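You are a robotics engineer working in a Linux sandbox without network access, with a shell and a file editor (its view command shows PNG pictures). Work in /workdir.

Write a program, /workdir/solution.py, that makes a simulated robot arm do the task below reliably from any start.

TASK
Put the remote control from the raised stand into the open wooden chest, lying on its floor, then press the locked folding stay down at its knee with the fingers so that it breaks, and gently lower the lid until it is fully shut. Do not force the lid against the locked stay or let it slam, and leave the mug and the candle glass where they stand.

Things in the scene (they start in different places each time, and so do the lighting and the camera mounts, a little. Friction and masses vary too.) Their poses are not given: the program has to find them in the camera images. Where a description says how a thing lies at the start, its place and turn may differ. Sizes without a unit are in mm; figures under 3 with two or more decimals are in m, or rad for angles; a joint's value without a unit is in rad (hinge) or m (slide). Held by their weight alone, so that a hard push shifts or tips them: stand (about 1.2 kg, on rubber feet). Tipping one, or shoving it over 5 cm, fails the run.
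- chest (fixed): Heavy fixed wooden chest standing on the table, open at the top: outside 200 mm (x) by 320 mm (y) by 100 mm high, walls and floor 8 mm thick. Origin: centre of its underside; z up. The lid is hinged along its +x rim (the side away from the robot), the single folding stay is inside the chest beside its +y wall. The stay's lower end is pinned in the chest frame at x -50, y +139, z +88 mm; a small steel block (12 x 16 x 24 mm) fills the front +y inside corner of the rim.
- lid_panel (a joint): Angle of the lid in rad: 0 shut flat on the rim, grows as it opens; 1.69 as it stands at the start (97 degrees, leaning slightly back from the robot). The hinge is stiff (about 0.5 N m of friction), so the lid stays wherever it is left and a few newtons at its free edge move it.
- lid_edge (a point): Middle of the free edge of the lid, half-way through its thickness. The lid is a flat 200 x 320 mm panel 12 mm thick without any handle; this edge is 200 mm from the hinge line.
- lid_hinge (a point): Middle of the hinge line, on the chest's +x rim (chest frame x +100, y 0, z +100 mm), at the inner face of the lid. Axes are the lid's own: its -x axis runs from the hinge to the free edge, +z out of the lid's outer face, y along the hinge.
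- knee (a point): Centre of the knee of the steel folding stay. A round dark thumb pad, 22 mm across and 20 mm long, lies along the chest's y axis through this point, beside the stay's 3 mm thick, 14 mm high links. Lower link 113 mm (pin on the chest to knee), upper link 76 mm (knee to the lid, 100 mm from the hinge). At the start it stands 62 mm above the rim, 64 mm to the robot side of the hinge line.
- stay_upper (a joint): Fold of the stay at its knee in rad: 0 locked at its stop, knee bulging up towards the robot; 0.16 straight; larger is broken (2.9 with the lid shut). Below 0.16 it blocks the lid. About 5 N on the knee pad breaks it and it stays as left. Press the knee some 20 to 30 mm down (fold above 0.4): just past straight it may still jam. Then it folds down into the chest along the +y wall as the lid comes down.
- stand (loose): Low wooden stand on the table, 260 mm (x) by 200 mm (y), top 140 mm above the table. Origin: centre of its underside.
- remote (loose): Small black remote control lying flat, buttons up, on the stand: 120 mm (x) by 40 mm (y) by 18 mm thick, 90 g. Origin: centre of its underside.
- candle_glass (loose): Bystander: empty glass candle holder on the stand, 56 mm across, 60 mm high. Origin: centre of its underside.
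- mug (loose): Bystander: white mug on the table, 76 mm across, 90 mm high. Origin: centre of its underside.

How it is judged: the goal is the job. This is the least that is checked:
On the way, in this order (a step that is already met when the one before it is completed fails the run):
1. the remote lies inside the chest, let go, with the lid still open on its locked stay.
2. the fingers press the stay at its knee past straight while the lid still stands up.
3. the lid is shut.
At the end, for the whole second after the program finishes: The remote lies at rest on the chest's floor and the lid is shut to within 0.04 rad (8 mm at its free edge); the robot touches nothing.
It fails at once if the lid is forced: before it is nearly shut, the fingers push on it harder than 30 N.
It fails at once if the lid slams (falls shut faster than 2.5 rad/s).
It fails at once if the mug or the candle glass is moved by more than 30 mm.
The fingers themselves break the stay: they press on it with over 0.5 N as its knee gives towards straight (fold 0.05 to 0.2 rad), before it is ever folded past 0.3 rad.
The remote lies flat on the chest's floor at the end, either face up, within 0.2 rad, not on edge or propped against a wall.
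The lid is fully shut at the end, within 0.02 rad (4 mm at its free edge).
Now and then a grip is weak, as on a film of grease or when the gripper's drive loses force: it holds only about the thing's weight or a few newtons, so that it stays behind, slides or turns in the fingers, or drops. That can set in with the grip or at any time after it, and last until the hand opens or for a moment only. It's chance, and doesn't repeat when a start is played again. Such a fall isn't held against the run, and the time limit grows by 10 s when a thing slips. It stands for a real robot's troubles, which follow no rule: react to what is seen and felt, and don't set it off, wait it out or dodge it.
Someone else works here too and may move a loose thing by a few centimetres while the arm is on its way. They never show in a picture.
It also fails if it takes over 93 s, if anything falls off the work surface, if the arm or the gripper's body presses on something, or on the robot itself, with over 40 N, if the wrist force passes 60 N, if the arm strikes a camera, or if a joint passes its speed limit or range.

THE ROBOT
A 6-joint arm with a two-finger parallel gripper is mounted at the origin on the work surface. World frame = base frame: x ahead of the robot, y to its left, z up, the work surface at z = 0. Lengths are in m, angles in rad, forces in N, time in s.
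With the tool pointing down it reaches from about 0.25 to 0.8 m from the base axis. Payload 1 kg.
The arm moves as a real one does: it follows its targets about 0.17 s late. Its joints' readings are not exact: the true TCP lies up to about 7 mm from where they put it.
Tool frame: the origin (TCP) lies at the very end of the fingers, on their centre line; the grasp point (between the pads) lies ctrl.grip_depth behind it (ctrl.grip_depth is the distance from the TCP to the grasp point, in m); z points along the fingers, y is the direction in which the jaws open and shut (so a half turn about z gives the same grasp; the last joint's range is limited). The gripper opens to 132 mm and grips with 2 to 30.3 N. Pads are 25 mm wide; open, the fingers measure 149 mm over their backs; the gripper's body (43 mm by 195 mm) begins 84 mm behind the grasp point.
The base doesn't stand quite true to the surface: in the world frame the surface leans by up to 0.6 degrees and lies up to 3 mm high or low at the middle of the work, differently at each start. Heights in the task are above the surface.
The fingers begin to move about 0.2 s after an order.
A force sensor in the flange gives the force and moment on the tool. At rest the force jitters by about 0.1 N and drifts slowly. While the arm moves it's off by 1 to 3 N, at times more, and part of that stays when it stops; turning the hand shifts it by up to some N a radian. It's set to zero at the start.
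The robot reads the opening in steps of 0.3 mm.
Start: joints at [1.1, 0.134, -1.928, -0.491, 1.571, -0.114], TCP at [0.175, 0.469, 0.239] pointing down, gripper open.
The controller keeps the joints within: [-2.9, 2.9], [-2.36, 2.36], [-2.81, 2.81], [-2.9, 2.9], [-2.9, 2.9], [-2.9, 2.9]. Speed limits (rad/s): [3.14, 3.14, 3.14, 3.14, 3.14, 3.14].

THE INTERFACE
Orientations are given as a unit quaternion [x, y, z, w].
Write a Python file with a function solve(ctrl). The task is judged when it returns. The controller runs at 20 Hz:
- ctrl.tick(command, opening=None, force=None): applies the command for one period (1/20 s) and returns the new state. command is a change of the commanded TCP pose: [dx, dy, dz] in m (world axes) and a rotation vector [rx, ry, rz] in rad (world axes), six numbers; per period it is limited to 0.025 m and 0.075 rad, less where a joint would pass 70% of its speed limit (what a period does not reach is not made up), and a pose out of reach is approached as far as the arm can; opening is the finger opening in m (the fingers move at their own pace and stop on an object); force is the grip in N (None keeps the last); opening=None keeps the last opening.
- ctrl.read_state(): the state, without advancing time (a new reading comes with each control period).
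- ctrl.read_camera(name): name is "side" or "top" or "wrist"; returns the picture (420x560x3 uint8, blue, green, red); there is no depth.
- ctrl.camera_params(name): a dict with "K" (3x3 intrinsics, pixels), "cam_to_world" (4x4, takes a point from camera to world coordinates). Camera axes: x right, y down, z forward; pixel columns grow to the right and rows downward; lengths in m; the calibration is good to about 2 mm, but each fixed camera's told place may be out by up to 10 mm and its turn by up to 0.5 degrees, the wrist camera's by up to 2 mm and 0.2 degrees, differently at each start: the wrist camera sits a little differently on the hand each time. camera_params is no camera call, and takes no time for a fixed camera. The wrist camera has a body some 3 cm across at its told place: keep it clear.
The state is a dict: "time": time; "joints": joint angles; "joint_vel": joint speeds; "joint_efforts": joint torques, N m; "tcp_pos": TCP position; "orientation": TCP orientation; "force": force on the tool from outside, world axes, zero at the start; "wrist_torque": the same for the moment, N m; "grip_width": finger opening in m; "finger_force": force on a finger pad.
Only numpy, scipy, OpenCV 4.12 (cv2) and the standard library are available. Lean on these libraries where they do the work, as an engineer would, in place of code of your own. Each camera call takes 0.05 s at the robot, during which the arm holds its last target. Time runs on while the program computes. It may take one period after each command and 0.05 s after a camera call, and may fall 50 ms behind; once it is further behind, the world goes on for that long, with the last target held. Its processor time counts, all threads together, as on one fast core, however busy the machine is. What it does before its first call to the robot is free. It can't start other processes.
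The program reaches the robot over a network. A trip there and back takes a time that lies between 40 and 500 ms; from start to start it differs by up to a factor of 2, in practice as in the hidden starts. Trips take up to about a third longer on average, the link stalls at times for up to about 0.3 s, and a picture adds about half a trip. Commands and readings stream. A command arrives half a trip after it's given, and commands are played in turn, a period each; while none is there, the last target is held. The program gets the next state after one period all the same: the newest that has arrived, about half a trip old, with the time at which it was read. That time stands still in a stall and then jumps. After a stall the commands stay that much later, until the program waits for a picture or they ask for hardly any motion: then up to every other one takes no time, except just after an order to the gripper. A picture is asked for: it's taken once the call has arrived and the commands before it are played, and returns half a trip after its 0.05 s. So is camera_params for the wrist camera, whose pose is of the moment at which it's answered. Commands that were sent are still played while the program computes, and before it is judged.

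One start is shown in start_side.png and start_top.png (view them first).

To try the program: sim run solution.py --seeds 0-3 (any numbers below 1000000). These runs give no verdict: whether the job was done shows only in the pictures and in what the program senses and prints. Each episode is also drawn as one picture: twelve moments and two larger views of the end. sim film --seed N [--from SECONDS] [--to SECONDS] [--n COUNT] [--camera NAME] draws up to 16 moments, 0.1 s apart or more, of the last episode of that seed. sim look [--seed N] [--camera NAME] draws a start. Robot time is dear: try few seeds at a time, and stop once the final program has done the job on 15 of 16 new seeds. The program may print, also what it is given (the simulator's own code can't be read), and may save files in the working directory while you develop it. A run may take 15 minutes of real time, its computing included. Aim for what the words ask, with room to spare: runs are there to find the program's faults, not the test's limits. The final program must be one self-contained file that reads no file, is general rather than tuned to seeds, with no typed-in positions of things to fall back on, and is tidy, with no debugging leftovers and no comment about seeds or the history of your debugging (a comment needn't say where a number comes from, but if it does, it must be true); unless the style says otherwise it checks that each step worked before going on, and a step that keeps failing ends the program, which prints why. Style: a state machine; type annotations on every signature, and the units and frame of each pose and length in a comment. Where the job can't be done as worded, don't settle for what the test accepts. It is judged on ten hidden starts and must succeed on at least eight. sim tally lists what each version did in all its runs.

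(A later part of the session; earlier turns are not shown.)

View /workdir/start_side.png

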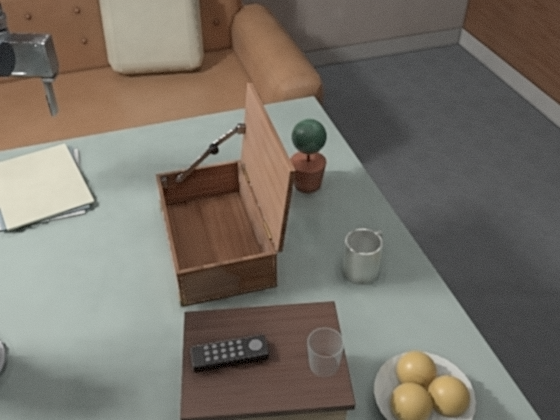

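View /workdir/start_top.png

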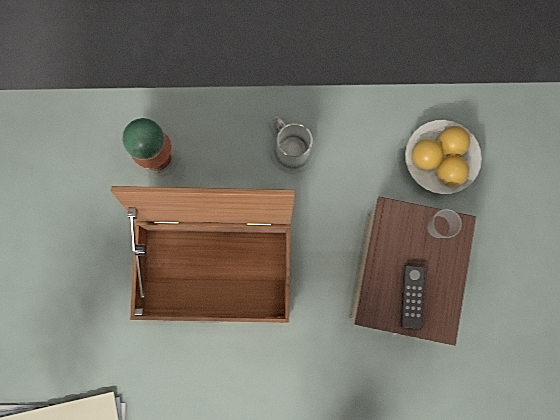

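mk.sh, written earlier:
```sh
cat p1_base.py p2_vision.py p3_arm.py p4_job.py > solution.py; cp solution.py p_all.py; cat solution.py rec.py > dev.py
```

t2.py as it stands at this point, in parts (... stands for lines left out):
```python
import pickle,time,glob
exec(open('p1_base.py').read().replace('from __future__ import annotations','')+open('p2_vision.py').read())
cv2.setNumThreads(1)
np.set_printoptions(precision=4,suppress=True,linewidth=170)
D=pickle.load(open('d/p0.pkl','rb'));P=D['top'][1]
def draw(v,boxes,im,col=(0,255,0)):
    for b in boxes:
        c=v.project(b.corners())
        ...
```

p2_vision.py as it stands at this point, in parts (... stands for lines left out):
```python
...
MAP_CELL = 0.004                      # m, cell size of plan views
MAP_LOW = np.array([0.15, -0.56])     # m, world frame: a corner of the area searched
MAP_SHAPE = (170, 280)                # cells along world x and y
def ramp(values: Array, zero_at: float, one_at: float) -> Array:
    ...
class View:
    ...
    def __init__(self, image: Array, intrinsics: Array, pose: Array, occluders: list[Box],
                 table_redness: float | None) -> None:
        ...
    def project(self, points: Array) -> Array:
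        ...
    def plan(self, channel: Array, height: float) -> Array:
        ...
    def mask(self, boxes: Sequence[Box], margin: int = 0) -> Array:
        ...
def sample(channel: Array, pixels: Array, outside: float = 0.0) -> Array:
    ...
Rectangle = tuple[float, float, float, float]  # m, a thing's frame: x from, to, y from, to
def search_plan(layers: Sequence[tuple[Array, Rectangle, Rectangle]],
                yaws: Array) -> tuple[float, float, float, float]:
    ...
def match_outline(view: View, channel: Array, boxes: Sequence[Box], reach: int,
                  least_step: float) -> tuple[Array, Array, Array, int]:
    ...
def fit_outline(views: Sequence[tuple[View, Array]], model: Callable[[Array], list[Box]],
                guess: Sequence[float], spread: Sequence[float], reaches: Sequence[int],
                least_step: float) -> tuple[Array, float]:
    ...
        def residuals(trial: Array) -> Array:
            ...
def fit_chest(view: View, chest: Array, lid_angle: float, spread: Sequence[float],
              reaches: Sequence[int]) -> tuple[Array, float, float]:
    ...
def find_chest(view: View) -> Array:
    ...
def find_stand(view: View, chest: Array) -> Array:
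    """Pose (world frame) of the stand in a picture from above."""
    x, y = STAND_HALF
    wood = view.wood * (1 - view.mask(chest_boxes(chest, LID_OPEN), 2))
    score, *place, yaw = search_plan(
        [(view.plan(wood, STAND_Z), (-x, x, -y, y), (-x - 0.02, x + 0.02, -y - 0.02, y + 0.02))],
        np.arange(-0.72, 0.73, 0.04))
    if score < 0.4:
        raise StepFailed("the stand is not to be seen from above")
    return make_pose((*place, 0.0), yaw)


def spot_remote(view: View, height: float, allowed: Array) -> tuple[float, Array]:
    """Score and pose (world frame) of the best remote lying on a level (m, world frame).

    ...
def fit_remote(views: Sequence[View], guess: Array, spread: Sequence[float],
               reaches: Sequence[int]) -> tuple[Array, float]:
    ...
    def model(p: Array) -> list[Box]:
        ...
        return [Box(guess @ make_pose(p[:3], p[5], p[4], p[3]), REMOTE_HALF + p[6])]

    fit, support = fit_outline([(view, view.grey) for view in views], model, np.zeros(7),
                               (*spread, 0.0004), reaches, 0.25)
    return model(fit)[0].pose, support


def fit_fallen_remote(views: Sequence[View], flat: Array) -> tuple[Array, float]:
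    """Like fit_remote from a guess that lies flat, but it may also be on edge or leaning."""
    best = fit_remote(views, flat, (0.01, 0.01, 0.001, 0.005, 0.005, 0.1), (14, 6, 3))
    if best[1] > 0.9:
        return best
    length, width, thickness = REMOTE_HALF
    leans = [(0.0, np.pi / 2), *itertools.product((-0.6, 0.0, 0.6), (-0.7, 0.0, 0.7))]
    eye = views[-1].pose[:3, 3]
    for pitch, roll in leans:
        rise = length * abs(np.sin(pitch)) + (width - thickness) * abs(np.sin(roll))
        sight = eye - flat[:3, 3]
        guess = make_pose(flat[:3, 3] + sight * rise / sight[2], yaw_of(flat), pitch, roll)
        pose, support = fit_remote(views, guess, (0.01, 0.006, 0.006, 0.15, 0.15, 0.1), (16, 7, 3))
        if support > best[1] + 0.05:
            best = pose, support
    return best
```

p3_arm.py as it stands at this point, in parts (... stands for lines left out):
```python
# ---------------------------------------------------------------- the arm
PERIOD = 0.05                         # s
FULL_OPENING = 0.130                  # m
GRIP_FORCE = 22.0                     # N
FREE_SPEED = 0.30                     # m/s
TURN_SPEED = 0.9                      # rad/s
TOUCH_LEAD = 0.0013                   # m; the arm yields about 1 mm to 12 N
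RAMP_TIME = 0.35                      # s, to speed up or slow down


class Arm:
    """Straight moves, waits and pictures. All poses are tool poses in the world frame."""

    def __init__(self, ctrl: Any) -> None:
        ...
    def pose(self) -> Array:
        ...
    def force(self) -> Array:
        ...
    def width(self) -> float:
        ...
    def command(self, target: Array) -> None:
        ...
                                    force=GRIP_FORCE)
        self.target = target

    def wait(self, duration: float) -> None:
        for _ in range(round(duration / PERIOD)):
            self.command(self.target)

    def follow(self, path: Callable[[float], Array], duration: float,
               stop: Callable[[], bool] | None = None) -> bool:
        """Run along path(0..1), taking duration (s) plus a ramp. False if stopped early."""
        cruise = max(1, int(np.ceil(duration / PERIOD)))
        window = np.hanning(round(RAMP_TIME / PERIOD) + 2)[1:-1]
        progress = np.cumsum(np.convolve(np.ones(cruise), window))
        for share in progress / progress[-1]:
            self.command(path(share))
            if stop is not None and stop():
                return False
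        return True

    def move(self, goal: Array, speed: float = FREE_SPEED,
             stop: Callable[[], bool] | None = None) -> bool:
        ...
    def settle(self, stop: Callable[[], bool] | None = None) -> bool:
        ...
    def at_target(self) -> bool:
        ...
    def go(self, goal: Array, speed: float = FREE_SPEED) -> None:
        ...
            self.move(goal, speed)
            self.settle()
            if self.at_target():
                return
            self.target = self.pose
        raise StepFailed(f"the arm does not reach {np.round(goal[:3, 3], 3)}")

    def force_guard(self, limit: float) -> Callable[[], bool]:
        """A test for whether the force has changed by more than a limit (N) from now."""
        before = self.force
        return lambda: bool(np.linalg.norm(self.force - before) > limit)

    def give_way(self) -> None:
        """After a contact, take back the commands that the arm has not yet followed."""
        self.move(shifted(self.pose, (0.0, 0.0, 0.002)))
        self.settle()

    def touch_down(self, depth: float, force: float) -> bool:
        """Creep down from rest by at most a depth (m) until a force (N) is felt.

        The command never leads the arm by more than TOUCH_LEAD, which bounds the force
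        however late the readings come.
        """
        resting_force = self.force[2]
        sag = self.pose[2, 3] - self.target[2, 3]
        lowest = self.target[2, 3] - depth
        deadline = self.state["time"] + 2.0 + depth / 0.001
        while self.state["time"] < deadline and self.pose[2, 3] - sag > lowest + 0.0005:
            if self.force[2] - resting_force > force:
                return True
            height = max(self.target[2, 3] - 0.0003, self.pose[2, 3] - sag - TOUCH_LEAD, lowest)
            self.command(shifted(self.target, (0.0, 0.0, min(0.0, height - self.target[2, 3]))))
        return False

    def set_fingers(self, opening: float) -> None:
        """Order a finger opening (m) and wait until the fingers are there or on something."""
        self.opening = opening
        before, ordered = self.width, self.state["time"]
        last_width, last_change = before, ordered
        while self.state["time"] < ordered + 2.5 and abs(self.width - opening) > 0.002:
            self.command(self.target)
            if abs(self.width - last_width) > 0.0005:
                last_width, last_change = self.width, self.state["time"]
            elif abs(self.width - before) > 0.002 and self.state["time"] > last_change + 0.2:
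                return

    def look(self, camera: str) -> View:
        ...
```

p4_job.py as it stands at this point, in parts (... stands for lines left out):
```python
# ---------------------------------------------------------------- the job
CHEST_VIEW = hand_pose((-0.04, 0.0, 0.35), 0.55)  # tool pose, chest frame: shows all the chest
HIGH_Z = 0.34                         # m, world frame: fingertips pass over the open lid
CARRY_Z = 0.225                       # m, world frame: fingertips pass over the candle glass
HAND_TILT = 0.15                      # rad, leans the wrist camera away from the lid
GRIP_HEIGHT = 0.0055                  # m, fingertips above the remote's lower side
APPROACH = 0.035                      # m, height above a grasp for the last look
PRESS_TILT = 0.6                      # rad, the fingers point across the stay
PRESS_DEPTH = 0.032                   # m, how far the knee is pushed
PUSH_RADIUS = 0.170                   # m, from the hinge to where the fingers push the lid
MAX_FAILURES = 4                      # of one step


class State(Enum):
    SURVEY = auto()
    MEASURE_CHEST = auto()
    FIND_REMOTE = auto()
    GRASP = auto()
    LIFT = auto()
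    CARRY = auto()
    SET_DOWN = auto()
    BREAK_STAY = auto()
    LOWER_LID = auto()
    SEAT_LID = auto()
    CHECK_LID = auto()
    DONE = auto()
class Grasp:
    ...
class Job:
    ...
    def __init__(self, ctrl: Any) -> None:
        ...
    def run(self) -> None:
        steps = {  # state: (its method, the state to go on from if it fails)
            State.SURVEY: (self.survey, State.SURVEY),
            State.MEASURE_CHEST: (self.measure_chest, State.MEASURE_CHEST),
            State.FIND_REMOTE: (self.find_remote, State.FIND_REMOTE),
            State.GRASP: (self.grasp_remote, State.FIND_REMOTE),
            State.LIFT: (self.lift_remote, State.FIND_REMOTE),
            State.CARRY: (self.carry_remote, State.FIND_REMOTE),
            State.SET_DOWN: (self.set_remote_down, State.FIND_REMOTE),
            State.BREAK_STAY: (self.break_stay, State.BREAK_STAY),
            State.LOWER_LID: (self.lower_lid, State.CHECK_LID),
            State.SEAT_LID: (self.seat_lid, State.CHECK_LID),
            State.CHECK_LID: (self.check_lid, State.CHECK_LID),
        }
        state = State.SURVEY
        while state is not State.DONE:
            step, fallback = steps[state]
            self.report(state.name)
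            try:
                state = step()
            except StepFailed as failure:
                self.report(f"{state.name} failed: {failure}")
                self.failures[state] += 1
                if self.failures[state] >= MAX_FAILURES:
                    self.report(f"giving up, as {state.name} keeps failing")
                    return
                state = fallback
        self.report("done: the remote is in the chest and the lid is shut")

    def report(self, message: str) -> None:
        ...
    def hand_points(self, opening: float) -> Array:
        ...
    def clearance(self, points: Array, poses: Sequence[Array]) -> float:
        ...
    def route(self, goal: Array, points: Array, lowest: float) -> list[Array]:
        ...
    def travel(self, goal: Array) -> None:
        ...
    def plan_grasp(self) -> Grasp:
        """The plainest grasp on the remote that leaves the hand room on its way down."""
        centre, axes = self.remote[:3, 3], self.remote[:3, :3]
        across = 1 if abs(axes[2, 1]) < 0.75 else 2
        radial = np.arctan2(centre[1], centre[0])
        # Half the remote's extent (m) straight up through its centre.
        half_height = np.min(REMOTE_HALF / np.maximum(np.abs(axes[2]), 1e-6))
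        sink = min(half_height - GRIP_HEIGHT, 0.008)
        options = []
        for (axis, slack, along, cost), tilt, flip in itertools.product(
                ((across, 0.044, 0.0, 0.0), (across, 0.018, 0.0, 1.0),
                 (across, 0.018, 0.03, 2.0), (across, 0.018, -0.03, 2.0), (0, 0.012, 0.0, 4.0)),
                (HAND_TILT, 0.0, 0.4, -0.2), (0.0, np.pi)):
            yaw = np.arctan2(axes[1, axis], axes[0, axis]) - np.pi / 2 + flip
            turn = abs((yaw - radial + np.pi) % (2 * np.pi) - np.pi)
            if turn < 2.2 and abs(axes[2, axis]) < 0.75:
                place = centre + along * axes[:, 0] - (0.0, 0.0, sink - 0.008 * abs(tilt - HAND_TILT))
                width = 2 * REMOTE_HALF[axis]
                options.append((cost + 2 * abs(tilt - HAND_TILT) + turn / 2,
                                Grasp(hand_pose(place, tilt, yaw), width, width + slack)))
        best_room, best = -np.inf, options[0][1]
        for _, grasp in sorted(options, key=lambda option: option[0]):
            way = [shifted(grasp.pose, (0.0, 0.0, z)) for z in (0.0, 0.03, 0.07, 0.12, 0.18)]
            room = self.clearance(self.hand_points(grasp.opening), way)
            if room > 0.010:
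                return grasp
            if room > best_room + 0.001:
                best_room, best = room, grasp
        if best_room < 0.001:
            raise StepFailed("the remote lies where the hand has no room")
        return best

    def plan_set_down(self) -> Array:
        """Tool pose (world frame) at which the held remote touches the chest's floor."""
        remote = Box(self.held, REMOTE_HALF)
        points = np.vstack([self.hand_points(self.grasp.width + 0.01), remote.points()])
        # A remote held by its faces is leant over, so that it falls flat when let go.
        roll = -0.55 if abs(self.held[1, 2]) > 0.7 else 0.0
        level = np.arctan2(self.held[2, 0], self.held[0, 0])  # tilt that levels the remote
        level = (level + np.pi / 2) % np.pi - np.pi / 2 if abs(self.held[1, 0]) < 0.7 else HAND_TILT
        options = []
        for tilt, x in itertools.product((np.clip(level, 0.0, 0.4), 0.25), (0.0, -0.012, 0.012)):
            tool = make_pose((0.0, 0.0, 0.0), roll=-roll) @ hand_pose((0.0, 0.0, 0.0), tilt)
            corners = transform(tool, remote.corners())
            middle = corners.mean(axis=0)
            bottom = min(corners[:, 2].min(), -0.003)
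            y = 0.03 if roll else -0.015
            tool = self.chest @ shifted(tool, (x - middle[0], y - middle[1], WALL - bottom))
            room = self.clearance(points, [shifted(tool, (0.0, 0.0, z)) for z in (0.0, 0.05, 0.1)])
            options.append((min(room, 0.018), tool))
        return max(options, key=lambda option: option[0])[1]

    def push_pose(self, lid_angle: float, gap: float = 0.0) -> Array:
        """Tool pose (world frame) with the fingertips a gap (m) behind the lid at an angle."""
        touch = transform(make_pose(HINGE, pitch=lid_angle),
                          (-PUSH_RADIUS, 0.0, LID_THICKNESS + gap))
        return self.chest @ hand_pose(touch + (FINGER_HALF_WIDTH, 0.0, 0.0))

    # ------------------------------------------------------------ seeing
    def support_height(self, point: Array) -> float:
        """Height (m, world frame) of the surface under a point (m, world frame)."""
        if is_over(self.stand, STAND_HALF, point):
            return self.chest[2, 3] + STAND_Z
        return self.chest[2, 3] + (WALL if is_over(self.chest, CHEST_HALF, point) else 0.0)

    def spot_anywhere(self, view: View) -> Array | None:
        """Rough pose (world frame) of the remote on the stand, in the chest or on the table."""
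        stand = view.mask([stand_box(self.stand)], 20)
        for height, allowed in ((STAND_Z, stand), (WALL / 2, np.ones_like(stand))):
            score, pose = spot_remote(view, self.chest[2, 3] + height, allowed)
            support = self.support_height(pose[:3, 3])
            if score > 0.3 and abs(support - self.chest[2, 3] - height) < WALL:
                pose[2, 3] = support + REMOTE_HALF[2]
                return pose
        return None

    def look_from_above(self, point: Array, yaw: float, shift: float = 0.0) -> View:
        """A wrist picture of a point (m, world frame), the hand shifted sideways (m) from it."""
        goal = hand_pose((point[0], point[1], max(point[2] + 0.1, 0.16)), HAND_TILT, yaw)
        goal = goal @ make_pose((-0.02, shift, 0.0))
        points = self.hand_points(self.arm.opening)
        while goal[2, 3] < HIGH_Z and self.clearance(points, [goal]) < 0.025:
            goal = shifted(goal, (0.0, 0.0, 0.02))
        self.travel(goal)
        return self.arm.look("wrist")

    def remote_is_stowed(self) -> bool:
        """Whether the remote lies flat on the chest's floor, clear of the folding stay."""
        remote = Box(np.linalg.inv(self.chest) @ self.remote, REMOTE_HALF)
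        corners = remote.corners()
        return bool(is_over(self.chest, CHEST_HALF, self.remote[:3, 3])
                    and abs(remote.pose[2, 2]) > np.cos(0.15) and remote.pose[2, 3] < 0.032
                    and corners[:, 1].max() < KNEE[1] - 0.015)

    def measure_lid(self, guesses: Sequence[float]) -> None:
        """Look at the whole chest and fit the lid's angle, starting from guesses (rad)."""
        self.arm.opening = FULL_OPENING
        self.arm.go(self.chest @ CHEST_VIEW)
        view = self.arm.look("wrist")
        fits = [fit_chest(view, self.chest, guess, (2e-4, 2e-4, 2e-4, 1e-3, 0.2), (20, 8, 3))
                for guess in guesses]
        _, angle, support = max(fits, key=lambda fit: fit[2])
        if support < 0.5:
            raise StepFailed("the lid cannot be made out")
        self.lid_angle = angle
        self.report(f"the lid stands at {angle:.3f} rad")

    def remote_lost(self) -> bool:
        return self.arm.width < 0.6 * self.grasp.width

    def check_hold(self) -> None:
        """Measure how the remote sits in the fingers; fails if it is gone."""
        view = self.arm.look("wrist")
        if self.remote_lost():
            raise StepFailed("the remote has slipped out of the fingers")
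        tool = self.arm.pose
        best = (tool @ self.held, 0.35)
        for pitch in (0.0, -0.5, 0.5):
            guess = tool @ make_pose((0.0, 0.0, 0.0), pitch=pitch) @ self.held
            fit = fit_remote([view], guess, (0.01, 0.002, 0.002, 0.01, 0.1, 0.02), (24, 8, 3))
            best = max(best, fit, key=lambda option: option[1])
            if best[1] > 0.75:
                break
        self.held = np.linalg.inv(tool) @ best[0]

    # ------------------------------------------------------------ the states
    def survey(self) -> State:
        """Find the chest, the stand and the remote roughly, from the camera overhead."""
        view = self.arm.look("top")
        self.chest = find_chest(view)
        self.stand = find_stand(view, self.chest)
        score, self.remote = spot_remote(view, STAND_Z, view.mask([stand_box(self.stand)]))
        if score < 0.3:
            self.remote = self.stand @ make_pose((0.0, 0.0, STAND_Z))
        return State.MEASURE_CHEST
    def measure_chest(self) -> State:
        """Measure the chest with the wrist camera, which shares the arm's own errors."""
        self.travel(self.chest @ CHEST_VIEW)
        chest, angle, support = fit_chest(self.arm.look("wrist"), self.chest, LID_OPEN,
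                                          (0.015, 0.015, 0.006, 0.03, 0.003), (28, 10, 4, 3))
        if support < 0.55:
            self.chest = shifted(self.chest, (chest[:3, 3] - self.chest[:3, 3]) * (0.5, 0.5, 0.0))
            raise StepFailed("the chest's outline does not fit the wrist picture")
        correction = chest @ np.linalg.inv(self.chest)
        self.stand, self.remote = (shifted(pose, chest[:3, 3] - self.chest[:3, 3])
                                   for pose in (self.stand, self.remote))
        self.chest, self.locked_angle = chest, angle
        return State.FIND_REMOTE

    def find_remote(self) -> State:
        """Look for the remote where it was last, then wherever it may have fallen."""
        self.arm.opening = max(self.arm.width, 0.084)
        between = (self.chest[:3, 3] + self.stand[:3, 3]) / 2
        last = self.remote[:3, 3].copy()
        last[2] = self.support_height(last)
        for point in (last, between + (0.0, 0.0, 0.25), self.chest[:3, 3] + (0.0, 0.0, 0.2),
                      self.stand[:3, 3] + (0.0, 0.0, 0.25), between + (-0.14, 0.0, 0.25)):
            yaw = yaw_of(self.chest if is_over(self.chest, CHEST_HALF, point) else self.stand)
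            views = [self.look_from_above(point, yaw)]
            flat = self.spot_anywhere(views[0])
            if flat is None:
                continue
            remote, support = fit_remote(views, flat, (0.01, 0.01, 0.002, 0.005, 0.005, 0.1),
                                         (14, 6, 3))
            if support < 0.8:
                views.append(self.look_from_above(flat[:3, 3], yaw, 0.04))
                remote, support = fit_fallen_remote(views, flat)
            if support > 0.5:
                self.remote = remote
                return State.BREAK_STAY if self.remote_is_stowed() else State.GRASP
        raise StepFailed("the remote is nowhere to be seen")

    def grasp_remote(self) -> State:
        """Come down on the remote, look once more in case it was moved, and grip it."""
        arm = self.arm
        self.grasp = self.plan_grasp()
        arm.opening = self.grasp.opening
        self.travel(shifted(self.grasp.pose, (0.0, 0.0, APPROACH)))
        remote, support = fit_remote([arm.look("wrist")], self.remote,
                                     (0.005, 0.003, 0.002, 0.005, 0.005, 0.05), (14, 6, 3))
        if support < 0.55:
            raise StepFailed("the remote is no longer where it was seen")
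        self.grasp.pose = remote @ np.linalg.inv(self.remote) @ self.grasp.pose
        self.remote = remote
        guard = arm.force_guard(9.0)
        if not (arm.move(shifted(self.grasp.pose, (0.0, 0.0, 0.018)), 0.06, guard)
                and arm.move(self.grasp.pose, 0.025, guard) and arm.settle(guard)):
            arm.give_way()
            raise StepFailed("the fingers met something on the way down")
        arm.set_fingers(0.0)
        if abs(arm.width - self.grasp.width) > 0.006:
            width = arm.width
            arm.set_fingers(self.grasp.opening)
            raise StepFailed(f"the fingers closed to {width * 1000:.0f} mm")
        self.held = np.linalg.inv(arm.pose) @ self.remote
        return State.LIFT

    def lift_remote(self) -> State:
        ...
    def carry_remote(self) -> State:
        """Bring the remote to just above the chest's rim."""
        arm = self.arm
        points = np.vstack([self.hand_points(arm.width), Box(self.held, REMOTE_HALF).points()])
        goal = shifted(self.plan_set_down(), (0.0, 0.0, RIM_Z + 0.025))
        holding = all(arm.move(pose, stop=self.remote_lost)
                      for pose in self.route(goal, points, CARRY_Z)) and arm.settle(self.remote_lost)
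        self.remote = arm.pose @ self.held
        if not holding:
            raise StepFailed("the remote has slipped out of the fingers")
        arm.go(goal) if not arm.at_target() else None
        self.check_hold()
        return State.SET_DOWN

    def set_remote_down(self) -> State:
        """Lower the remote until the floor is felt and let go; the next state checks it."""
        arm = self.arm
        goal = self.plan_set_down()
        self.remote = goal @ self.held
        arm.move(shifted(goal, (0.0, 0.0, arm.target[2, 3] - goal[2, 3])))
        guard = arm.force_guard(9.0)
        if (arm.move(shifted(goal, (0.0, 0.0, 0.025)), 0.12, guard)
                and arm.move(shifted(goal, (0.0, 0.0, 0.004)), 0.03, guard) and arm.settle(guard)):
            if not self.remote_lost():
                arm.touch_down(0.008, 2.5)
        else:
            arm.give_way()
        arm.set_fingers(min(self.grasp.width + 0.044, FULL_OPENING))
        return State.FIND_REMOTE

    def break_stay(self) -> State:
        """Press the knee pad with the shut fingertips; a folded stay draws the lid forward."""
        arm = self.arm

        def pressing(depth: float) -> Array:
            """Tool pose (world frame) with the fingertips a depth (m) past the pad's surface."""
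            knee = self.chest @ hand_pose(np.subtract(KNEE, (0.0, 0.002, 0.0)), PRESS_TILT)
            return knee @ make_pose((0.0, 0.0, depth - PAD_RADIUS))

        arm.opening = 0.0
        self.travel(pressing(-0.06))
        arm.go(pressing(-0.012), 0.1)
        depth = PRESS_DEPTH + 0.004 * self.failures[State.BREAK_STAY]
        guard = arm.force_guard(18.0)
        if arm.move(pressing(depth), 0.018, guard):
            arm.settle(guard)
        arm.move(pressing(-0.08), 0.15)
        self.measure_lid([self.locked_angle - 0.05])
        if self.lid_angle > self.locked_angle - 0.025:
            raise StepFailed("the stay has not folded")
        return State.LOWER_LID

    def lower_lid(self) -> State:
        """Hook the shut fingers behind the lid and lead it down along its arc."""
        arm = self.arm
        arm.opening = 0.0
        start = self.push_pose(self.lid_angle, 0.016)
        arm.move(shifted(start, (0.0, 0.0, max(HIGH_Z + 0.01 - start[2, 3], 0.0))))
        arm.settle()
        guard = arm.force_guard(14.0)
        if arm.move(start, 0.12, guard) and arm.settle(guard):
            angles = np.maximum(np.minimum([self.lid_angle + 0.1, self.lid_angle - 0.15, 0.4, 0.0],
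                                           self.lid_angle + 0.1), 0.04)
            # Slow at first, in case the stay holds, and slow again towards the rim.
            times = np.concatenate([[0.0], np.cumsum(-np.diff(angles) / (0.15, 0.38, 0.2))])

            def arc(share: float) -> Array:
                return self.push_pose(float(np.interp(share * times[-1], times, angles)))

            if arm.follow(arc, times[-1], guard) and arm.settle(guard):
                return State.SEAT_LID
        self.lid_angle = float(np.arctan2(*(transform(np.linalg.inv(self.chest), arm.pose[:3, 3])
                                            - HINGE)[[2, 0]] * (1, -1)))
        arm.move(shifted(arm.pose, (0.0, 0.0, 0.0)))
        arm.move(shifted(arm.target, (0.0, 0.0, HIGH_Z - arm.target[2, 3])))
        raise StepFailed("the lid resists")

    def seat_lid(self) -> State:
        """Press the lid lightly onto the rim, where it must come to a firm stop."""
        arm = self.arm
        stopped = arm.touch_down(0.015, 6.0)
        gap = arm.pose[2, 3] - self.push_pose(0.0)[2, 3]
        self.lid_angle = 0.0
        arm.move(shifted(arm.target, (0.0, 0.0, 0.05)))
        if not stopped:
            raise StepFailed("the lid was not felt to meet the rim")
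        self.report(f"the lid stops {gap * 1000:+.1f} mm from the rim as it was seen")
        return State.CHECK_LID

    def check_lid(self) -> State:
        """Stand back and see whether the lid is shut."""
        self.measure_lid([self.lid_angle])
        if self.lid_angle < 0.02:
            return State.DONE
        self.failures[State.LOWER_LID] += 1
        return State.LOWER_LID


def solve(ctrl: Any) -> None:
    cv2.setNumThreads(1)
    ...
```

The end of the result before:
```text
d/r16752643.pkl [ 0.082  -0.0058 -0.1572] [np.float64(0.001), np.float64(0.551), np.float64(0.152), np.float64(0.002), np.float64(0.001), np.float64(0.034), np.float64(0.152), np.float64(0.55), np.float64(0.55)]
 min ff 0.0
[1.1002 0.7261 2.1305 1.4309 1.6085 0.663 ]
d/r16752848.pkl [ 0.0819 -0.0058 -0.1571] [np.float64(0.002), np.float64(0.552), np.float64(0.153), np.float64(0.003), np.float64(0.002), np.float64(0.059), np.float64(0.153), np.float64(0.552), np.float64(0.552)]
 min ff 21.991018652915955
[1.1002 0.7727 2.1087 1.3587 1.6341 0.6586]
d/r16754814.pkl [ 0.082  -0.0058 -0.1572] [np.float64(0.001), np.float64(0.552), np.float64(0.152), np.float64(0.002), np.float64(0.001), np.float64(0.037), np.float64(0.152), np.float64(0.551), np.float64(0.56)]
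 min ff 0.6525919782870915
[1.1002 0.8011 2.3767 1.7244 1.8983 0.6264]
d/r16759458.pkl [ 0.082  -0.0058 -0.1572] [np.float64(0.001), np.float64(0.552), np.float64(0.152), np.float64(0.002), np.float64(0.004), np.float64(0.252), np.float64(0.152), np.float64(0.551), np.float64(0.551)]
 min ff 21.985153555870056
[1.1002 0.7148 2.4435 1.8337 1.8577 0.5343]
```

```bash
cd /workdir; python3 - <<'E'
def rep(s,a,b):
    assert s.count(a)==1,(s.count(a),a); return s.replace(a,b)
def between(s,a,b,new):
    i=s.index(a); j=s.index(b,i) if b else len(s); return s[:i]+new+s[j:]
s=open('p2_vision.py').read()
s=rep(s,'''        raise StepFailed("the stand is not to be seen from above")
    return make_pose((*place, 0.0), yaw)
''','''        raise StepFailed("the stand is not to be seen from above")
    fit, _ = fit_outline(
        [(view, view.warmth)],
        lambda p: [Box(make_pose((p[0], p[1], STAND_Z - 0.005), p[2]), np.array([x, y, 0.005]))],
        [*place, yaw], (0.005, 0.005, 0.03), (4, 3), 8.0)
    return make_pose((fit[0], fit[1], 0.0), fit[2])
''')
s=between(s,"def fit_fallen_remote",None,'''def triangulate_blob(views: Sequence[View], near: Array) -> Array:
    """Centre (m, world frame) of the dark patch seen closest to a point (m, world frame)."""
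    matrices, pixels = [], []
    for view in views:
        dark = (view.dark_grey > 0.3) & (view.mask(view.occluders, 6) == 0)
        dark = cv2.morphologyEx(dark.astype(np.uint8), cv2.MORPH_OPEN, np.ones((11, 11)))
        _, _, stats, centres = cv2.connectedComponentsWithStats(dark)
        if len(centres) < 2:
            return near
        distance = np.linalg.norm(centres[1:] - view.project(near), axis=1)
        pixels.append(centres[1 + np.argmax(np.minimum(stats[1:, cv2.CC_STAT_AREA], 3000)
                                            / (distance + 30.0) ** 2)])
        matrices.append(view.intrinsics @ np.linalg.inv(view.pose)[:3])
    point = cv2.triangulatePoints(*matrices, *pixels).ravel()
    return point[:3] / point[3]


def fit_fallen_remote(views: Sequence[View], flat: Array) -> tuple[Array, float]:
    """Like fit_remote from two views, for a remote that may be on edge or leaning.

    The guess (world frame) is where it would be if it lay flat.
    """
    spread = (0.01, 0.006, 0.006, 0.15, 0.15, 0.1)
    best = fit_remote(views, flat, spread, (14, 6, 3))
    centre = triangulate_blob(views, flat[:3, 3])
    for pitch, roll in ((0.0, np.pi / 2), *itertools.product((0.0, -0.7, 0.7), (0.0, -0.8, 0.8))):
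        if best[1] > 0.93:
            break
        guess = make_pose(centre, yaw_of(flat), pitch, roll)
        pose, support = fit_remote(views, guess, spread, (16, 7, 3))
        if support > best[1] + 0.02:
            best = pose, support
    return best


''')
open('p2_vision.py','w').write(s)

s=open('p3_arm.py').read()
s=s.replace("FULL_OPENING = 0.130","FULL_OPENING = 0.132").replace("TURN_SPEED = 0.9 ","TURN_SPEED = 0.7 ")
s=rep(s,"TOUCH_LEAD = 0.0013                   # m; the arm yields about 1 mm to 12 N\n","STIFFNESS = 12000.0                   # N/m, of the arm, pushing straight down\n")
s=between(s,"    def go(","    def force_guard",'''    def go(self, goal: Array, speed: float = FREE_SPEED,
           stop: Callable[[], bool] | None = None) -> bool:
        """Move and come to rest, making up for steps cut short. False if stopped early."""
        for _ in range(3):
            if not (self.move(goal, speed, stop) and self.settle(stop)):
                return False
            if self.at_target():
                return True
            self.target = self.pose
        raise StepFailed(f"the arm does not reach {np.round(goal[:3, 3], 3)}")

''')
s=between(s,"    def touch_down","    def set_fingers",'''    def touch_down(self, depth: float, felt: float, limit: float) -> bool:
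        """Creep down from rest by at most a depth (m); True as soon as a force (N) is felt.

        The command never leads the arm by more than would press with the limit (N),
        however late the readings come.
        """
        resting_force = self.force[2]
        sag = self.pose[2, 3] - self.target[2, 3]
        lead = limit / STIFFNESS
        lowest = self.target[2, 3] - depth
        deadline = self.state["time"] + 2.0 + 1.5 * depth / lead
        while self.state["time"] < deadline and self.pose[2, 3] - sag > lowest + 0.001:
            if self.force[2] - resting_force > felt:
                return True
            height = max(self.target[2, 3] - lead / 4, self.pose[2, 3] - sag - lead, lowest)
            self.command(shifted(self.target, (0.0, 0.0, min(0.0, height - self.target[2, 3]))))
        return False

''')
s=between(s,"    def wait(","    def follow","")
open('p3_arm.py','w').write(s)

s=open('p4_job.py').read()
s=s.replace("APPROACH = 0.035 ","APPROACH = 0.022 ")
s=rep(s,"State.CHECK_LID: (self.check_lid, State.CHECK_LID)","State.CHECK_LID: (self.check_lid, State.LOWER_LID)")
s=between(s,"        best_room, best = -np.inf","    def plan_set_down",'''        best_room, best = 0.002, None
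        for _, grasp in sorted(options, key=lambda option: option[0]):
            points = self.hand_points(grasp.opening)
            way = [shifted(grasp.pose, (0.0, 0.0, z)) for z in (0.0, 0.03, 0.07, 0.12, 0.18)]
            # The fingertips are left out, as they are meant to come close to the support.
            room = self.clearance(points[points[:, 2] < -0.01], way)
            if room > 0.010:
                return grasp
            if room > best_room + 0.001:
                best_room, best = room, grasp
        if best is None:
            raise StepFailed("the remote lies where the hand has no room")
        return best

''')
s=rep(s,'''                place = centre + along * axes[:, 0] - (0.0, 0.0, sink - 0.008 * abs(tilt - HAND_TILT))
''','''                corner_drop = FINGER_HALF_WIDTH * max(abs(tilt) - HAND_TILT, 0.0)
                place = centre + along * axes[:, 0] + (0.0, 0.0, corner_drop - sink)
''')
s=between(s,"        level = np.arctan2","        options = []\n        for tilt, x",'''        level = HAND_TILT  # the hand's tilt that brings the remote's length level
        if abs(self.held[1, 0]) < 0.7:
            level = np.clip(np.arctan(self.held[2, 0] / self.held[0, 0]), 0.0, 0.4)
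''').replace("(np.clip(level, 0.0, 0.4), 0.25)","(level, 0.25)")
s=between(s,"    def spot_anywhere","    def remote_is_stowed",'''    def spot_anywhere(self, view: View) -> Array | None:
        """Rough pose (world frame) of the remote, taken to lie flat on what is under it."""
        best_score, best = 0.25, None
        for height in (STAND_Z, WALL / 2):
            level = self.chest[2, 3] + height
            score, pose = spot_remote(view, level, np.ones(view.grey.shape))
            support = self.support_height(pose[:3, 3])
            if abs(support - level) < WALL:
                pose[2, 3] = support + REMOTE_HALF[2]
            else:
                score *= 0.7
            if score > best_score:
                best_score, best = score, pose
            if best_score > 0.7:
                break
        return best

    def look_from_above(self, point: Array, shift: float = 0.0) -> View:
        """A wrist picture of a point (m, world frame), from a shift (m) to its left."""
        inside = is_over(self.chest, CHEST_HALF, point)
        height = max(point[2] + 0.09, 0.16 if inside else CARRY_Z)
        goal = hand_pose((*point[:2], height), HAND_TILT,
                         yaw_of(self.chest if inside else self.stand))
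        goal = goal @ make_pose((-0.02, -shift, 0.0))
        points = self.hand_points(self.arm.opening)
        while goal[2, 3] < HIGH_Z and self.clearance(points, [goal]) < 0.02:
            goal = shifted(goal, (0.0, 0.0, 0.02))
        self.travel(goal)
        return self.arm.look("wrist")

    def measure_remote(self, view: View, flat: Array) -> tuple[Array, float]:
        """The remote's pose (world frame) and how well it fits, from a flat guess in a view.

        If it may be on edge or leaning against something, it is seen from two more places.
        """
        remote, support = fit_remote([view], flat, (0.01, 0.01, 0.002, 0.005, 0.005, 0.1),
                                     (14, 6, 3))
        raised = Box(shifted(remote, (0.0, 0.0, 0.03)), REMOTE_HALF)
        if support > 0.8 and self.clearance(raised.points(), [np.eye(4)]) > 0.008:
            return remote, support
        return fit_fallen_remote([self.look_from_above(flat[:3, 3], shift)
                                  for shift in (-0.03, 0.03)], flat)

''')
s=between(s,"    def check_hold","    # ------------------------------------------------------------ the states",'''    def check_hold(self) -> None:
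        """See whether the remote has moved in the fingers, and how; fails if it is gone."""
        view = self.arm.look("wrist")
        tool = self.arm.pose
        self.remote = tool @ self.held
        if self.remote_lost():
            raise StepFailed("the remote has slipped out of the fingers")
        pose, support = fit_remote([view], self.remote, (0.002, 0.002, 0.002, 0.005, 0.005, 0.02),
                                   (8, 3))
        if support < 0.7:
            for pitch in (0.0, -0.4, 0.4, -0.9, 0.9):
                guess = tool @ make_pose((0.0, 0.0, 0.0), pitch=pitch) @ self.held
                turned, fit = fit_remote([view], guess, (0.01, 0.002, 0.003, 0.01, 0.1, 0.02),
                                         (24, 8, 3))
                if fit > max(support + 0.1, 0.5):
                    pose, support = turned, fit
        if support > 0.5:
            self.held = np.linalg.inv(tool) @ pose

''')
s=between(s,"        correction = chest @","        self.chest, self.locked_angle",'''        correction = chest @ np.linalg.inv(self.chest)
        self.stand, self.remote = correction @ self.stand, correction @ self.remote
''')
s=between(s,"            yaw = yaw_of(self.chest if is_over","            if support > 0.5:\n                self.remote = remote",'''            view = self.look_from_above(point)
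            flat = self.spot_anywhere(view)
            if flat is None:
                continue
            remote, support = self.measure_remote(view, flat)
''')
s=between(s,"        self.travel(shifted(self.grasp.pose, (0.0, 0.0, APPROACH)))","        remote, support = fit_remote([arm",'''        hover = shifted(self.grasp.pose, (0.0, 0.0, APPROACH))
        for pose in self.route(hover, self.hand_points(arm.width), CARRY_Z)[:-1]:
            arm.move(pose)
        if not arm.go(hover, 0.1, arm.force_guard(14.0)):
            arm.give_way()
            raise StepFailed("the hand met something on the way down")
''')
s=between(s,"        guard = arm.force_guard(9.0)\n        if not (arm.move(shifted(self.grasp","            arm.give_way()\n            raise StepFailed(\"the fingers met",'''        arm.go(shifted(self.grasp.pose, (0.0, 0.0, APPROACH - 0.003)), 0.05)
        if arm.touch_down(APPROACH - 0.003, 6.0, 34.0):
''')
s=rep(s,'''            raise StepFailed("the fingers met something on the way down")
''','''            if arm.pose[2, 3] > self.grasp.pose[2, 3] + 0.007:
                raise StepFailed("the fingers met something on the way down")
''')
s=between(s,"        holding = all(","        return State.SET_DOWN",'''        on_the_way = self.route(goal, points, CARRY_Z)[:-1]
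        if all(arm.move(pose, stop=self.remote_lost) for pose in on_the_way):
            arm.go(goal, stop=self.remote_lost)
        if self.remote_lost():
            self.remote = arm.pose @ self.held
            raise StepFailed("the remote has slipped out of the fingers")
        self.check_hold()
''')
s=s.replace("arm.touch_down(0.008, 2.5)","arm.touch_down(0.009, 2.5, 17.0)")
s=between(s,"    def lower_lid","def solve",'''    def lower_lid(self) -> State:
        """Hook the shut fingers behind the lid and lead it down along its arc."""
        arm = self.arm
        arm.opening = 0.0
        # Angles (rad) between which the arc is run: slowly onto the lid, and slowly at the end.
        angles = np.maximum(self.lid_angle + np.array([0.1, -0.1, -0.1, -np.pi]), LID_AJAR)
        angles[2] = min(angles[1], 0.4)
        times = np.cumsum([0.0, *(-np.diff(angles) / (0.15, 0.38, 0.2))])

        def arc(share: float) -> Array:
            return self.push_pose(float(np.interp(share * times[-1], times, angles)))

        arm.go(shifted(arc(0.0), (0.0, 0.0, 0.08)))
        guard = arm.force_guard(14.0)
        if arm.go(arc(0.0), 0.12, guard) and arm.follow(arc, times[-1], guard) and arm.settle(guard):
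            return State.SEAT_LID
        tip = transform(np.linalg.inv(self.chest), arm.pose[:3, 3]) - HINGE
        self.lid_angle = float(np.arctan2(tip[2], -tip[0])) - 0.1
        arm.move(self.push_pose(self.lid_angle + 0.15))
        arm.move(shifted(arm.target, (0.0, 0.0, HIGH_Z - arm.target[2, 3])))
        raise StepFailed("the lid resists")

    def seat_lid(self) -> State:
        """Press the lid lightly onto the rim, where it must come to a firm stop."""
        arm = self.arm
        stopped = arm.touch_down(0.015, 6.0, 16.0)
        gap = arm.pose[2, 3] - self.push_pose(0.0)[2, 3]
        self.lid_angle = 0.0
        arm.move(shifted(arm.target, (0.0, 0.0, 0.05)))
        if not stopped:
            raise StepFailed("the lid was not felt to meet the rim")
        self.report(f"the lid stops {gap * 1000:+.1f} mm from the rim as it was seen")
        return State.CHECK_LID

    def check_lid(self) -> State:
        """Stand back and see whether the lid is shut."""
        self.measure_lid(self.lid_angle)
        if self.lid_angle > 0.02:
            raise StepFailed("the lid is not shut")
        return State.DONE


''')
s=between(s,"    def measure_lid","        if support < 0.5:\n            raise StepFailed(\"the lid cannot",'''    def measure_lid(self, guess: float) -> None:
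        """Look at the whole chest and fit the lid's angle, starting from a guess (rad)."""
        self.arm.opening = FULL_OPENING
        self.arm.go(self.chest @ CHEST_VIEW)
        _, angle, support = fit_chest(self.arm.look("wrist"), self.chest, guess,
                                      (2e-4, 2e-4, 2e-4, 1e-3, 0.2), (20, 8, 3))
''').replace("self.measure_lid([self.locked_angle - 0.05])","self.measure_lid(self.locked_angle - 0.05)")
s=between(s,"    def push_pose","        return self.chest @ hand_pose(touch",'''    def push_pose(self, lid_angle: float) -> Array:
        """Tool pose (world frame) with the fingertips on the lid's back at an angle (rad)."""
        touch = transform(make_pose(HINGE, pitch=lid_angle), (-PUSH_RADIUS, 0.0, LID_THICKNESS))
''')
s=rep(s,"MAX_FAILURES = 4 ","LID_AJAR = 0.04                       # rad, from here on the lid is shut by feel\nMAX_FAILURES = 4 ")
open('p4_job.py','w').write(s)
E
cat > drop.py <<'E'


# ---- development only: let go on purpose at a share of the way across, and pause the lid part way
import random as _rnd
_cmd=Arm.command; _carry=Job.carry_remote; _D={'n':0}
def _c(self,target):
    w=_D.get('when')
    if w and w(target): _D['when']=None; _D['open']=8; print('        DROP at',target[:3,3].round(3))
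    if _D.get('open',0)>0:
        _D['open']-=1; keep=self.opening; self.opening=.06; _cmd(self,target); self.opening=keep
    else: _cmd(self,target)
Arm.command=_c
def _cr(self):
    if _D['n']==0:
        _D['n']=1; inv=np.linalg.inv(self.chest); y=DROP(self)
        print('        drop y',y)
        _D['when']=lambda T: T[2,3]>.2 and abs(transform(inv,T[:3,3])[1])<y
    return _carry(self)
Job.carry_remote=_cr
_ll=Job.lower_lid
def _l2(self):
    global LID_AJAR
    if PAUSE and 'lid' not in _D:
        _D['lid']=1; k=LID_AJAR; LID_AJAR=PAUSE; _ll(self); LID_AJAR=k
        self.arm.move(shifted(self.arm.target,(0,0,.05))); self.lid_angle=PAUSE; return State.CHECK_LID
    return _ll(self)
Job.lower_lid=_l2
E
sh mk.sh; (cat dev.py drop.py; echo "PAUSE=0.25
DROP=lambda j: _rnd.Random(int(j.chest[0,3]*1e3)).uniform(.24,.33)") > dev2.py; sim run dev2.py --seeds 6-9
```

```text
seed 6: ran (31.42 s, 0.74 s of it while the program computed)
  peaks (forces smoothed over 0.04 s; joint_speed as a share of its limit): {'wrist_N': 2.56, 'joint_speed': 0.26}
  printed:
      0.0 s  SURVEY
            chest [0.5076 0.2071 0.    ] -0.059 1.69 0.93
            spot 0.8 [ 0.498 -0.188  0.149]
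      0.3 s  MEASURE_CHEST
            chest [0.5122 0.2106 0.0103] -0.056 1.694 0.93
      3.6 s  FIND_REMOTE
            spot 0.79 [ 0.502 -0.188  0.159]
            fit [ 0.5035 -0.1871  0.1577] [-0.43  -0.001  0.001] 0.98
      6.2 s  GRASP
            fit [ 0.5028 -0.1865  0.1586] [-0.432  0.    -0.   ] 0.97
            touch False -0.0188 2.9
     13.2 s  LIFT
            fit [ 0.5013 -0.188   0.1781] [-0.421 -0.001 -0.   ] 0.88
     14.5 s  CARRY
            drop y 0.2417088258514217
            DROP at [ 0.507 -0.024  0.225]
     16.8 s  CARRY failed: the remote has slipped out of the fingers
     16.8 s  FIND_REMOTE
            spot 0.26 [0.498 0.052 0.159]
            spot 0.69 [ 0.506 -0.008  0.023]
            fit [ 0.5037 -0.0109  0.0173] [ 0.355 -0.     0.   ] 0.63
            fit [ 0.5025 -0.0086  0.0107] [ 0.347 -0.098  0.072] 0.97
     23.9 s  GRASP
     23.9 s  GRASP failed: the remote lies where the hand has no room
     23.9 s  FIND_REMOTE
            spot 0.39 [ 0.502 -0.02   0.159]
            spot 0.86 [ 0.506 -0.008  0.023]
            fit [ 0.5048 -0.0078  0.0175] [ 0.339 -0.001  0.   ] 0.85
     26.0 s  GRASP
     26.0 s  GRASP failed: the remote lies where the hand has no room
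     26.0 s  FIND_REMOTE
            spot 0.39 [ 0.502 -0.02   0.159]
            spot 0.86 [ 0.502 -0.008  0.023]
            fit [ 0.5041 -0.0078  0.0172] [ 0.344 -0.001 -0.   ] 0.93
     27.9 s  GRASP
     27.9 s  GRASP failed: the remote lies where the hand has no room
     27.9 s  FIND_REMOTE
            spot 0.39 [ 0.502 -0.02   0.159]
            spot 0.86 [ 0.506 -0.008  0.023]
            fit [ 0.5046 -0.0078  0.0178] [ 0.343 -0.001 -0.   ] 0.89
     29.9 s  GRASP
     29.9 s  GRASP failed: the remote lies where the hand has no room
     29.9 s  giving up, as GRASP keeps failing
    /workdir/d/r17042981.pkl
seed 7: ran (66.42 s, 0.4 s of it while the program computed)
  peaks (forces smoothed over 0.04 s; joint_speed as a share of its limit): {'wrist_N': 22.37, 'joint_speed': 0.49}
  printed:
      0.0 s  SURVEY
            chest [ 0.4768 -0.1563 -0.    ] -0.132 1.69 1.0
            spot 0.74 [0.526 0.128 0.149]
      0.3 s  MEASURE_CHEST
            chest [ 0.4791 -0.1576  0.0036] -0.126 1.689 0.89
      4.0 s  FIND_REMOTE
            spot 0.72 [0.526 0.132 0.153]
            fit [0.5279 0.1316 0.1548] [-0.232  0.001  0.   ] 1.0
      6.0 s  GRASP
            fit [0.5277 0.1316 0.1561] [-0.233  0.002  0.   ] 1.0
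            touch False -0.0181 2.3
     11.9 s  LIFT
            fit [0.5275 0.1315 0.1752] [-0.224  0.002  0.   ] 0.97
     13.1 s  CARRY
            drop y 0.322572808870731
            DROP at [0.528 0.132 0.201]
     14.3 s  CARRY failed: the remote has slipped out of the fingers
     14.3 s  FIND_REMOTE
            spot 0.76 [0.526 0.128 0.153]
            fit [0.5282 0.1278 0.1545] [-0.204  0.    -0.   ] 1.0
     15.6 s  GRASP
            fit [0.5282 0.1279 0.1562] [-0.206  0.003  0.   ] 1.0
            touch False -0.0184 2.5
     21.6 s  LIFT
            fit [0.5289 0.1277 0.1751] [-0.197  0.004  0.   ] 0.98
     22.9 s  CARRY
            fit [ 0.4768 -0.1724  0.1446] [-0.126 -0.001 -0.001] 1.0
     26.5 s  SET_DOWN
            touch True -0.0051 1.5
     31.5 s  FIND_REMOTE
            spot 0.28 [ 0.494 -0.176  0.153]
            spot 0.79 [ 0.478 -0.172  0.017]
            fit [ 0.4779 -0.1733  0.0218] [-0.118  0.002 -0.   ] 1.0
     34.2 s  BREAK_STAY
            chest [ 0.4792 -0.1578  0.0038] -0.127 1.604 0.83
     43.6 s  the lid stands at 1.604 rad
     43.6 s  LOWER_LID
     52.9 s  CHECK_LID
            chest [ 0.479  -0.1576  0.0036] -0.126 0.239 0.95
     54.7 s  the lid stands at 0.239 rad
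     54.7 s  CHECK_LID failed: the lid is not shut
     54.7 s  LOWER_LID
     60.3 s  SEAT_LID
            touch True -0.008 2.5
     63.3 s  the lid stops -0.7 mm from the rim as it was seen
     63.3 s  CHECK_LID
            chest [ 0.4792 -0.1576  0.0037] -0.126 -0.01 1.0
     65.1 s  the lid stands at -0.010 rad
     65.1 s  done: the remote is in the chest and the lid is shut
    /workdir/d/r17108300.pkl
seed 8: ran (80.57 s, 0.54 s of it while the program computed)
  peaks (forces smoothed over 0.04 s; joint_speed as a share of its limit): {'wrist_N': 20.99, 'joint_speed': 0.52}
  printed:
      0.0 s  SURVEY
            chest [0.4769 0.2302 0.    ] 0.139 1.69 0.95
            spot 0.74 [ 0.51  -0.164  0.149]
      0.4 s  MEASURE_CHEST
            chest [0.4771 0.2345 0.0052] 0.151 1.691 0.94
      3.7 s  FIND_REMOTE
            spot 0.71 [ 0.51  -0.16   0.154]
            fit [ 0.5128 -0.1608  0.1549] [-0.23   0.001 -0.   ] 1.0
      6.3 s  GRASP
            fit [ 0.5128 -0.1599  0.1562] [-0.228  0.002 -0.   ] 1.0
            touch False -0.0181 3.0
     13.2 s  LIFT
            fit [ 0.5127 -0.1602  0.1743] [-0.228  0.003  0.   ] 0.98
     14.6 s  CARRY
            drop y 0.29550035236246774
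            DROP at [ 0.504 -0.058  0.225]
     16.6 s  CARRY failed: the remote has slipped out of the fingers
     16.6 s  FIND_REMOTE
            spot 0.3 [0.546 0.052 0.154]
            spot 0.68 [0.518 0.016 0.018]
            fit [0.5178 0.011  0.0111] [-0.098 -0.     0.   ] 0.92
     18.7 s  GRASP
            fit [0.5157 0.0141 0.0073] [-0.097 -0.003  0.001] 0.83
            touch False -0.0183 2.8
     29.3 s  LIFT
            fit [0.5159 0.015  0.0293] [-0.108 -0.003  0.001] 0.47
            fit [0.5104 0.0077 0.0257] [-0.071 -0.051  0.003] 0.92
            fit [0.5198 0.0066 0.0235] [-0.066 -0.061 -0.405] 0.98
            fit [0.5135 0.0089 0.0299] [-0.078 -0.039  0.403] 0.96
            fit [0.512  0.0056 0.0215] [-0.069 -0.055 -0.901] 0.98
            fit [0.5136 0.0118 0.0373] [-0.08  -0.036  0.856] 0.9
     30.6 s  CARRY
            fit [0.4784 0.2173 0.1514] [-1.402 -0.047  0.154] 0.89
     35.5 s  SET_DOWN
            touch False -0.008 4.7
     43.6 s  FIND_REMOTE
            spot 0.28 [0.49  0.244 0.154]
            spot 0.83 [0.49  0.216 0.018]
            fit [0.4895 0.2181 0.0217] [-1.374 -0.001 -0.001] 1.0
     46.6 s  BREAK_STAY
            chest [0.4772 0.2345 0.0053] 0.151 1.606 0.91
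     56.2 s  the lid stands at 1.606 rad
     56.2 s  LOWER_LID
     65.9 s  CHECK_LID
            chest [0.4771 0.2345 0.0053] 0.15 0.247 1.0
     67.8 s  the lid stands at 0.247 rad
     67.8 s  CHECK_LID failed: the lid is not shut
     67.8 s  LOWER_LID
     73.7 s  SEAT_LID
            touch True -0.0078 3.0
     77.2 s  the lid stops -0.6 mm from the rim as it was seen
     77.2 s  CHECK_LID
            chest [0.4772 0.2345 0.0053] 0.151 -0.004 1.0
     79.2 s  the lid stands at -0.004 rad
     79.2 s  done: the remote is in the chest and the lid is shut
    /workdir/d/r17133490.pkl
seed 9: stopped at 56.11 s: the arm or the gripper's body pressed on something with over 40 N (56.11 s, 1.96 s of it while the program computed)
  peaks (forces smoothed over 0.04 s; joint_speed as a share of its limit): {'wrist_N': 43.75, 'joint_speed': 0.7}
  printed:
      0.0 s  SURVEY
            chest [ 0.5034 -0.2117  0.    ] 0.138 1.69 0.86
            spot 0.8 [0.558 0.132 0.149]
      0.3 s  MEASURE_CHEST
            chest [ 0.4965 -0.2214  0.0052] 0.156 1.697 0.81
      4.2 s  FIND_REMOTE
            spot 0.81 [0.55  0.128 0.154]
            fit [0.5508 0.1269 0.157 ] [-0.519  0.003  0.001] 1.0
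      6.5 s  GRASP
            fit [0.5497 0.127  0.1568] [-0.523  0.007  0.001] 0.84
            touch False -0.0189 2.6
     13.1 s  LIFT
            fit [0.5491 0.1256 0.1741] [-0.519  0.009  0.   ] 0.81
     14.2 s  CARRY
            drop y 0.3056997542574451
            DROP at [0.544 0.084 0.34 ]
     16.3 s  CARRY failed: the remote has slipped out of the fingers
     16.3 s  FIND_REMOTE
            spot 0.31 [ 0.55  -0.056  0.154]
            spot 0.44 [ 0.574 -0.032  0.018]
            fit [ 0.5794 -0.0304  0.0115] [0.009 0.001 0.   ] 0.55
            fit [ 0.5893 -0.0325  0.0214] [0.095 0.259 0.054] 0.14
            fit [ 0.5164 -0.031   0.0717] [-0.094 -0.67   1.739] 0.52
            fit [ 0.5318 -0.0355  0.0763] [-0.005  0.827 -0.065] 0.36
            fit [ 0.5212 -0.0345  0.0577] [-0.003  0.014 -1.134] 0.48
            fit [ 0.5096 -0.0366  0.0345] [-0.009 -0.151  0.797] 0.53
            fit [ 0.5237 -0.0359  0.0402] [-0.075 -0.615  1.044] 0.5
            fit [ 0.5105 -0.0319  0.0649] [-0.047 -0.45  -1.325] 0.5
            fit [ 0.5226 -0.0345  0.0408] [-0.076 -0.601  1.184] 0.51
            fit [ 0.5258 -0.0347  0.0729] [-0.064  0.986 -0.038] 0.51
            fit [ 0.5301 -0.0352  0.0668] [-0.066  0.968 -1.041] 0.47
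            fit [ 0.5275 -0.0361  0.076 ] [-0.073  1.002 -0.106] 0.49
     21.7 s  GRASP
     21.7 s  GRASP failed: the remote lies where the hand has no room
     21.7 s  FIND_REMOTE
            spot 0.29 [ 0.562 -0.048  0.154]
            spot 0.57 [ 0.514 -0.032  0.018]
            fit [ 0.5093 -0.0375  0.0151] [0.001 0.    0.   ] 0.57
            fit [ 0.5094 -0.0324  0.0169] [ 0.009  0.067 -0.033] 0.34
            fit [ 0.5178 -0.036   0.0933] [0.073 0.476 1.882] 0.4
            fit [ 0.5214 -0.0313  0.1194] [-0.068  0.942  0.732] 0.44
            fit [ 0.5183 -0.0361  0.0902] [ 0.072  0.48  -1.21 ] 0.41
            fit [ 0.5535 -0.0373  0.1179] [0.119 0.737 1.591] 0.18
            fit [ 0.5154 -0.0376  0.0887] [-0.068 -0.63   0.537] 0.33
            fit [ 0.5136 -0.0328  0.091 ] [-0.107 -0.729 -1.398] 0.35
            fit [ 0.5153 -0.0356  0.1011] [ 0.2   -0.654  0.016] 0.21
            fit [ 0.5258 -0.032   0.1095] [-0.104  1.032  0.68 ] 0.43
            fit [ 0.5237 -0.0315  0.0998] [-0.035  0.842 -1.014] 0.41
            fit [ 0.5295 -0.0323  0.1036] [-0.104  1.043  0.649] 0.44
            spot 0.36 [ 0.546 -0.044  0.154]
            spot 0.52 [ 0.534 -0.032  0.018]
            fit [ 0.5437 -0.0328  0.0139] [ 0.119 -0.    -0.   ] 0.38
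            fit [ 0.5416 -0.0397  0.0159] [ 0.005  0.008 -0.156] 0.19
            fit [ 0.5153 -0.0372  0.1217] [0.006 0.031 1.602] 0.26
            fit [ 0.5213 -0.0318  0.1194] [-0.016  0.809  0.019] 0.38
            fit [ 0.5146 -0.0358  0.1077] [ 0.074  0.508 -1.335] 0.48
            fit [ 0.511  -0.0356  0.1138] [0.164 0.015 1.002] 0.36
            fit [ 0.5155 -0.0335  0.0943] [ 0.029 -0.588 -0.067] 0.35
            fit [ 0.5106 -0.0368  0.0882] [ 0.187 -0.118 -1.066] 0.42
            fit [ 0.5208 -0.0272  0.1148] [ 0.278 -0.804  0.475] 0.16
            fit [ 0.5386 -0.0303  0.0977] [-0.171  1.118 -0.451] 0.41
            fit [ 0.5155 -0.0357  0.1072] [ 0.071  0.544 -1.338] 0.48
            fit [ 0.5212 -0.0318  0.1161] [-0.032  0.891  0.789] 0.32
            spot 0.29 [ 0.542 -0.052  0.154]
            spot 0.34 [ 0.73  -0.452  0.018]
            fit [ 0.742  -0.4419  0.0142] [-1.394  0.    -0.   ] 0.22
            fit [ 0.73   -0.452   0.0142] [-1.414  0.     0.   ] 0.0
            fit [ 0.7631 -0.4377  0.3598] [-1.414  0.     1.571] 0.0
            fit [ 0.7631 -0.4377  0.3598] [-1.414  0.     0.   ] 0.0
            fit [ 0.7631 -0.4377  0.3598] [-1.414  0.    -0.8  ] 0.0
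            fit [ 0.7643 -0.4376  0.3593] [-1.421 -0.006  0.813] 0.1
            fit [ 0.7631 -0.4377  0.3598] [-1.414 -0.7    0.   ] 0.0
            fit [ 0.7631 -0.4398  0.3649] [-1.356 -0.721 -0.938] 0.08
            fit [ 0.7625 -0.4374  0.3595] [-1.4   -0.687  0.792] 0.01
            fit [ 0.7631 -0.4377  0.3598] [-1.414  0.7    0.   ] 0.0
            fit [ 0.7636 -0.4376  0.3601] [-1.406  0.697 -0.79 ] 0.01
            fit [ 0.7631 -0.4377  0.3598] [-1.414  0.7    0.8  ] 0.0
            spot 0.33 [0.562 0.    0.154]
            spot 0.5 [ 0.542 -0.044  0.018]
            fit [ 0.531  -0.0384  0.0142] [-0.481 -0.     0.   ] 0.27
            fit [ 0.5322 -0.0372  0.0146] [-0.149 -0.161  0.086] 0.31
            fit [ 0.5239 -0.0412  0.0693] [-0.238 -0.027  1.827] 0.26
            fit [ 0.5062 -0.0386  0.0575] [-0.028 -0.012  0.242] 0.56
            fit [ 0.5038 -0.0369  0.0472] [-0.039 -0.189 -0.784] 0.55
            fit [ 0.5069 -0.0368  0.0433] [-0.041 -0.192  0.21 ] 0.59
            fit [ 0.5074 -0.0383  0.0545] [-0.076 -0.379  0.064] 0.51
            fit [ 0.5147 -0.0347  0.0782] [-0.142 -0.655 -1.235] 0.36
            fit [ 0.5092 -0.037   0.0494] [-0.047 -0.245  0.135] 0.52
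            fit [ 0.5097 -0.0375  0.0521] [-0.044  0.876  0.303] 0.49
            fit [ 0.5029 -0.04    0.052 ] [ 0.068  0.642 -0.276] 0.4
            fit [ 0.5141 -0.0373  0.0637] [-0.007  0.878  0.817] 0.45
     53.0 s  GRASP
     53.0 s  GRASP failed: the remote lies where the hand has no room
     53.0 s  FIND_REMOTE
            spot 0.4 [ 0.398 -0.024  0.154]
            spot 0.63 [ 0.31  -0.012  0.018]
            fit [ 0.3006 -0.0079  0.0137] [-1.565  0.    -0.   ] 0.5
    /workdir/d/r17096279.pkl
seed 6 drawn, picture: /workdir/pics/film_11_6.png
seed 7 drawn, picture: /workdir/pics/film_11_7.png
seed 8 drawn, picture: /workdir/pics/film_11_8.png
seed 9 drawn, picture: /workdir/pics/film_11_9.png
4 run
```

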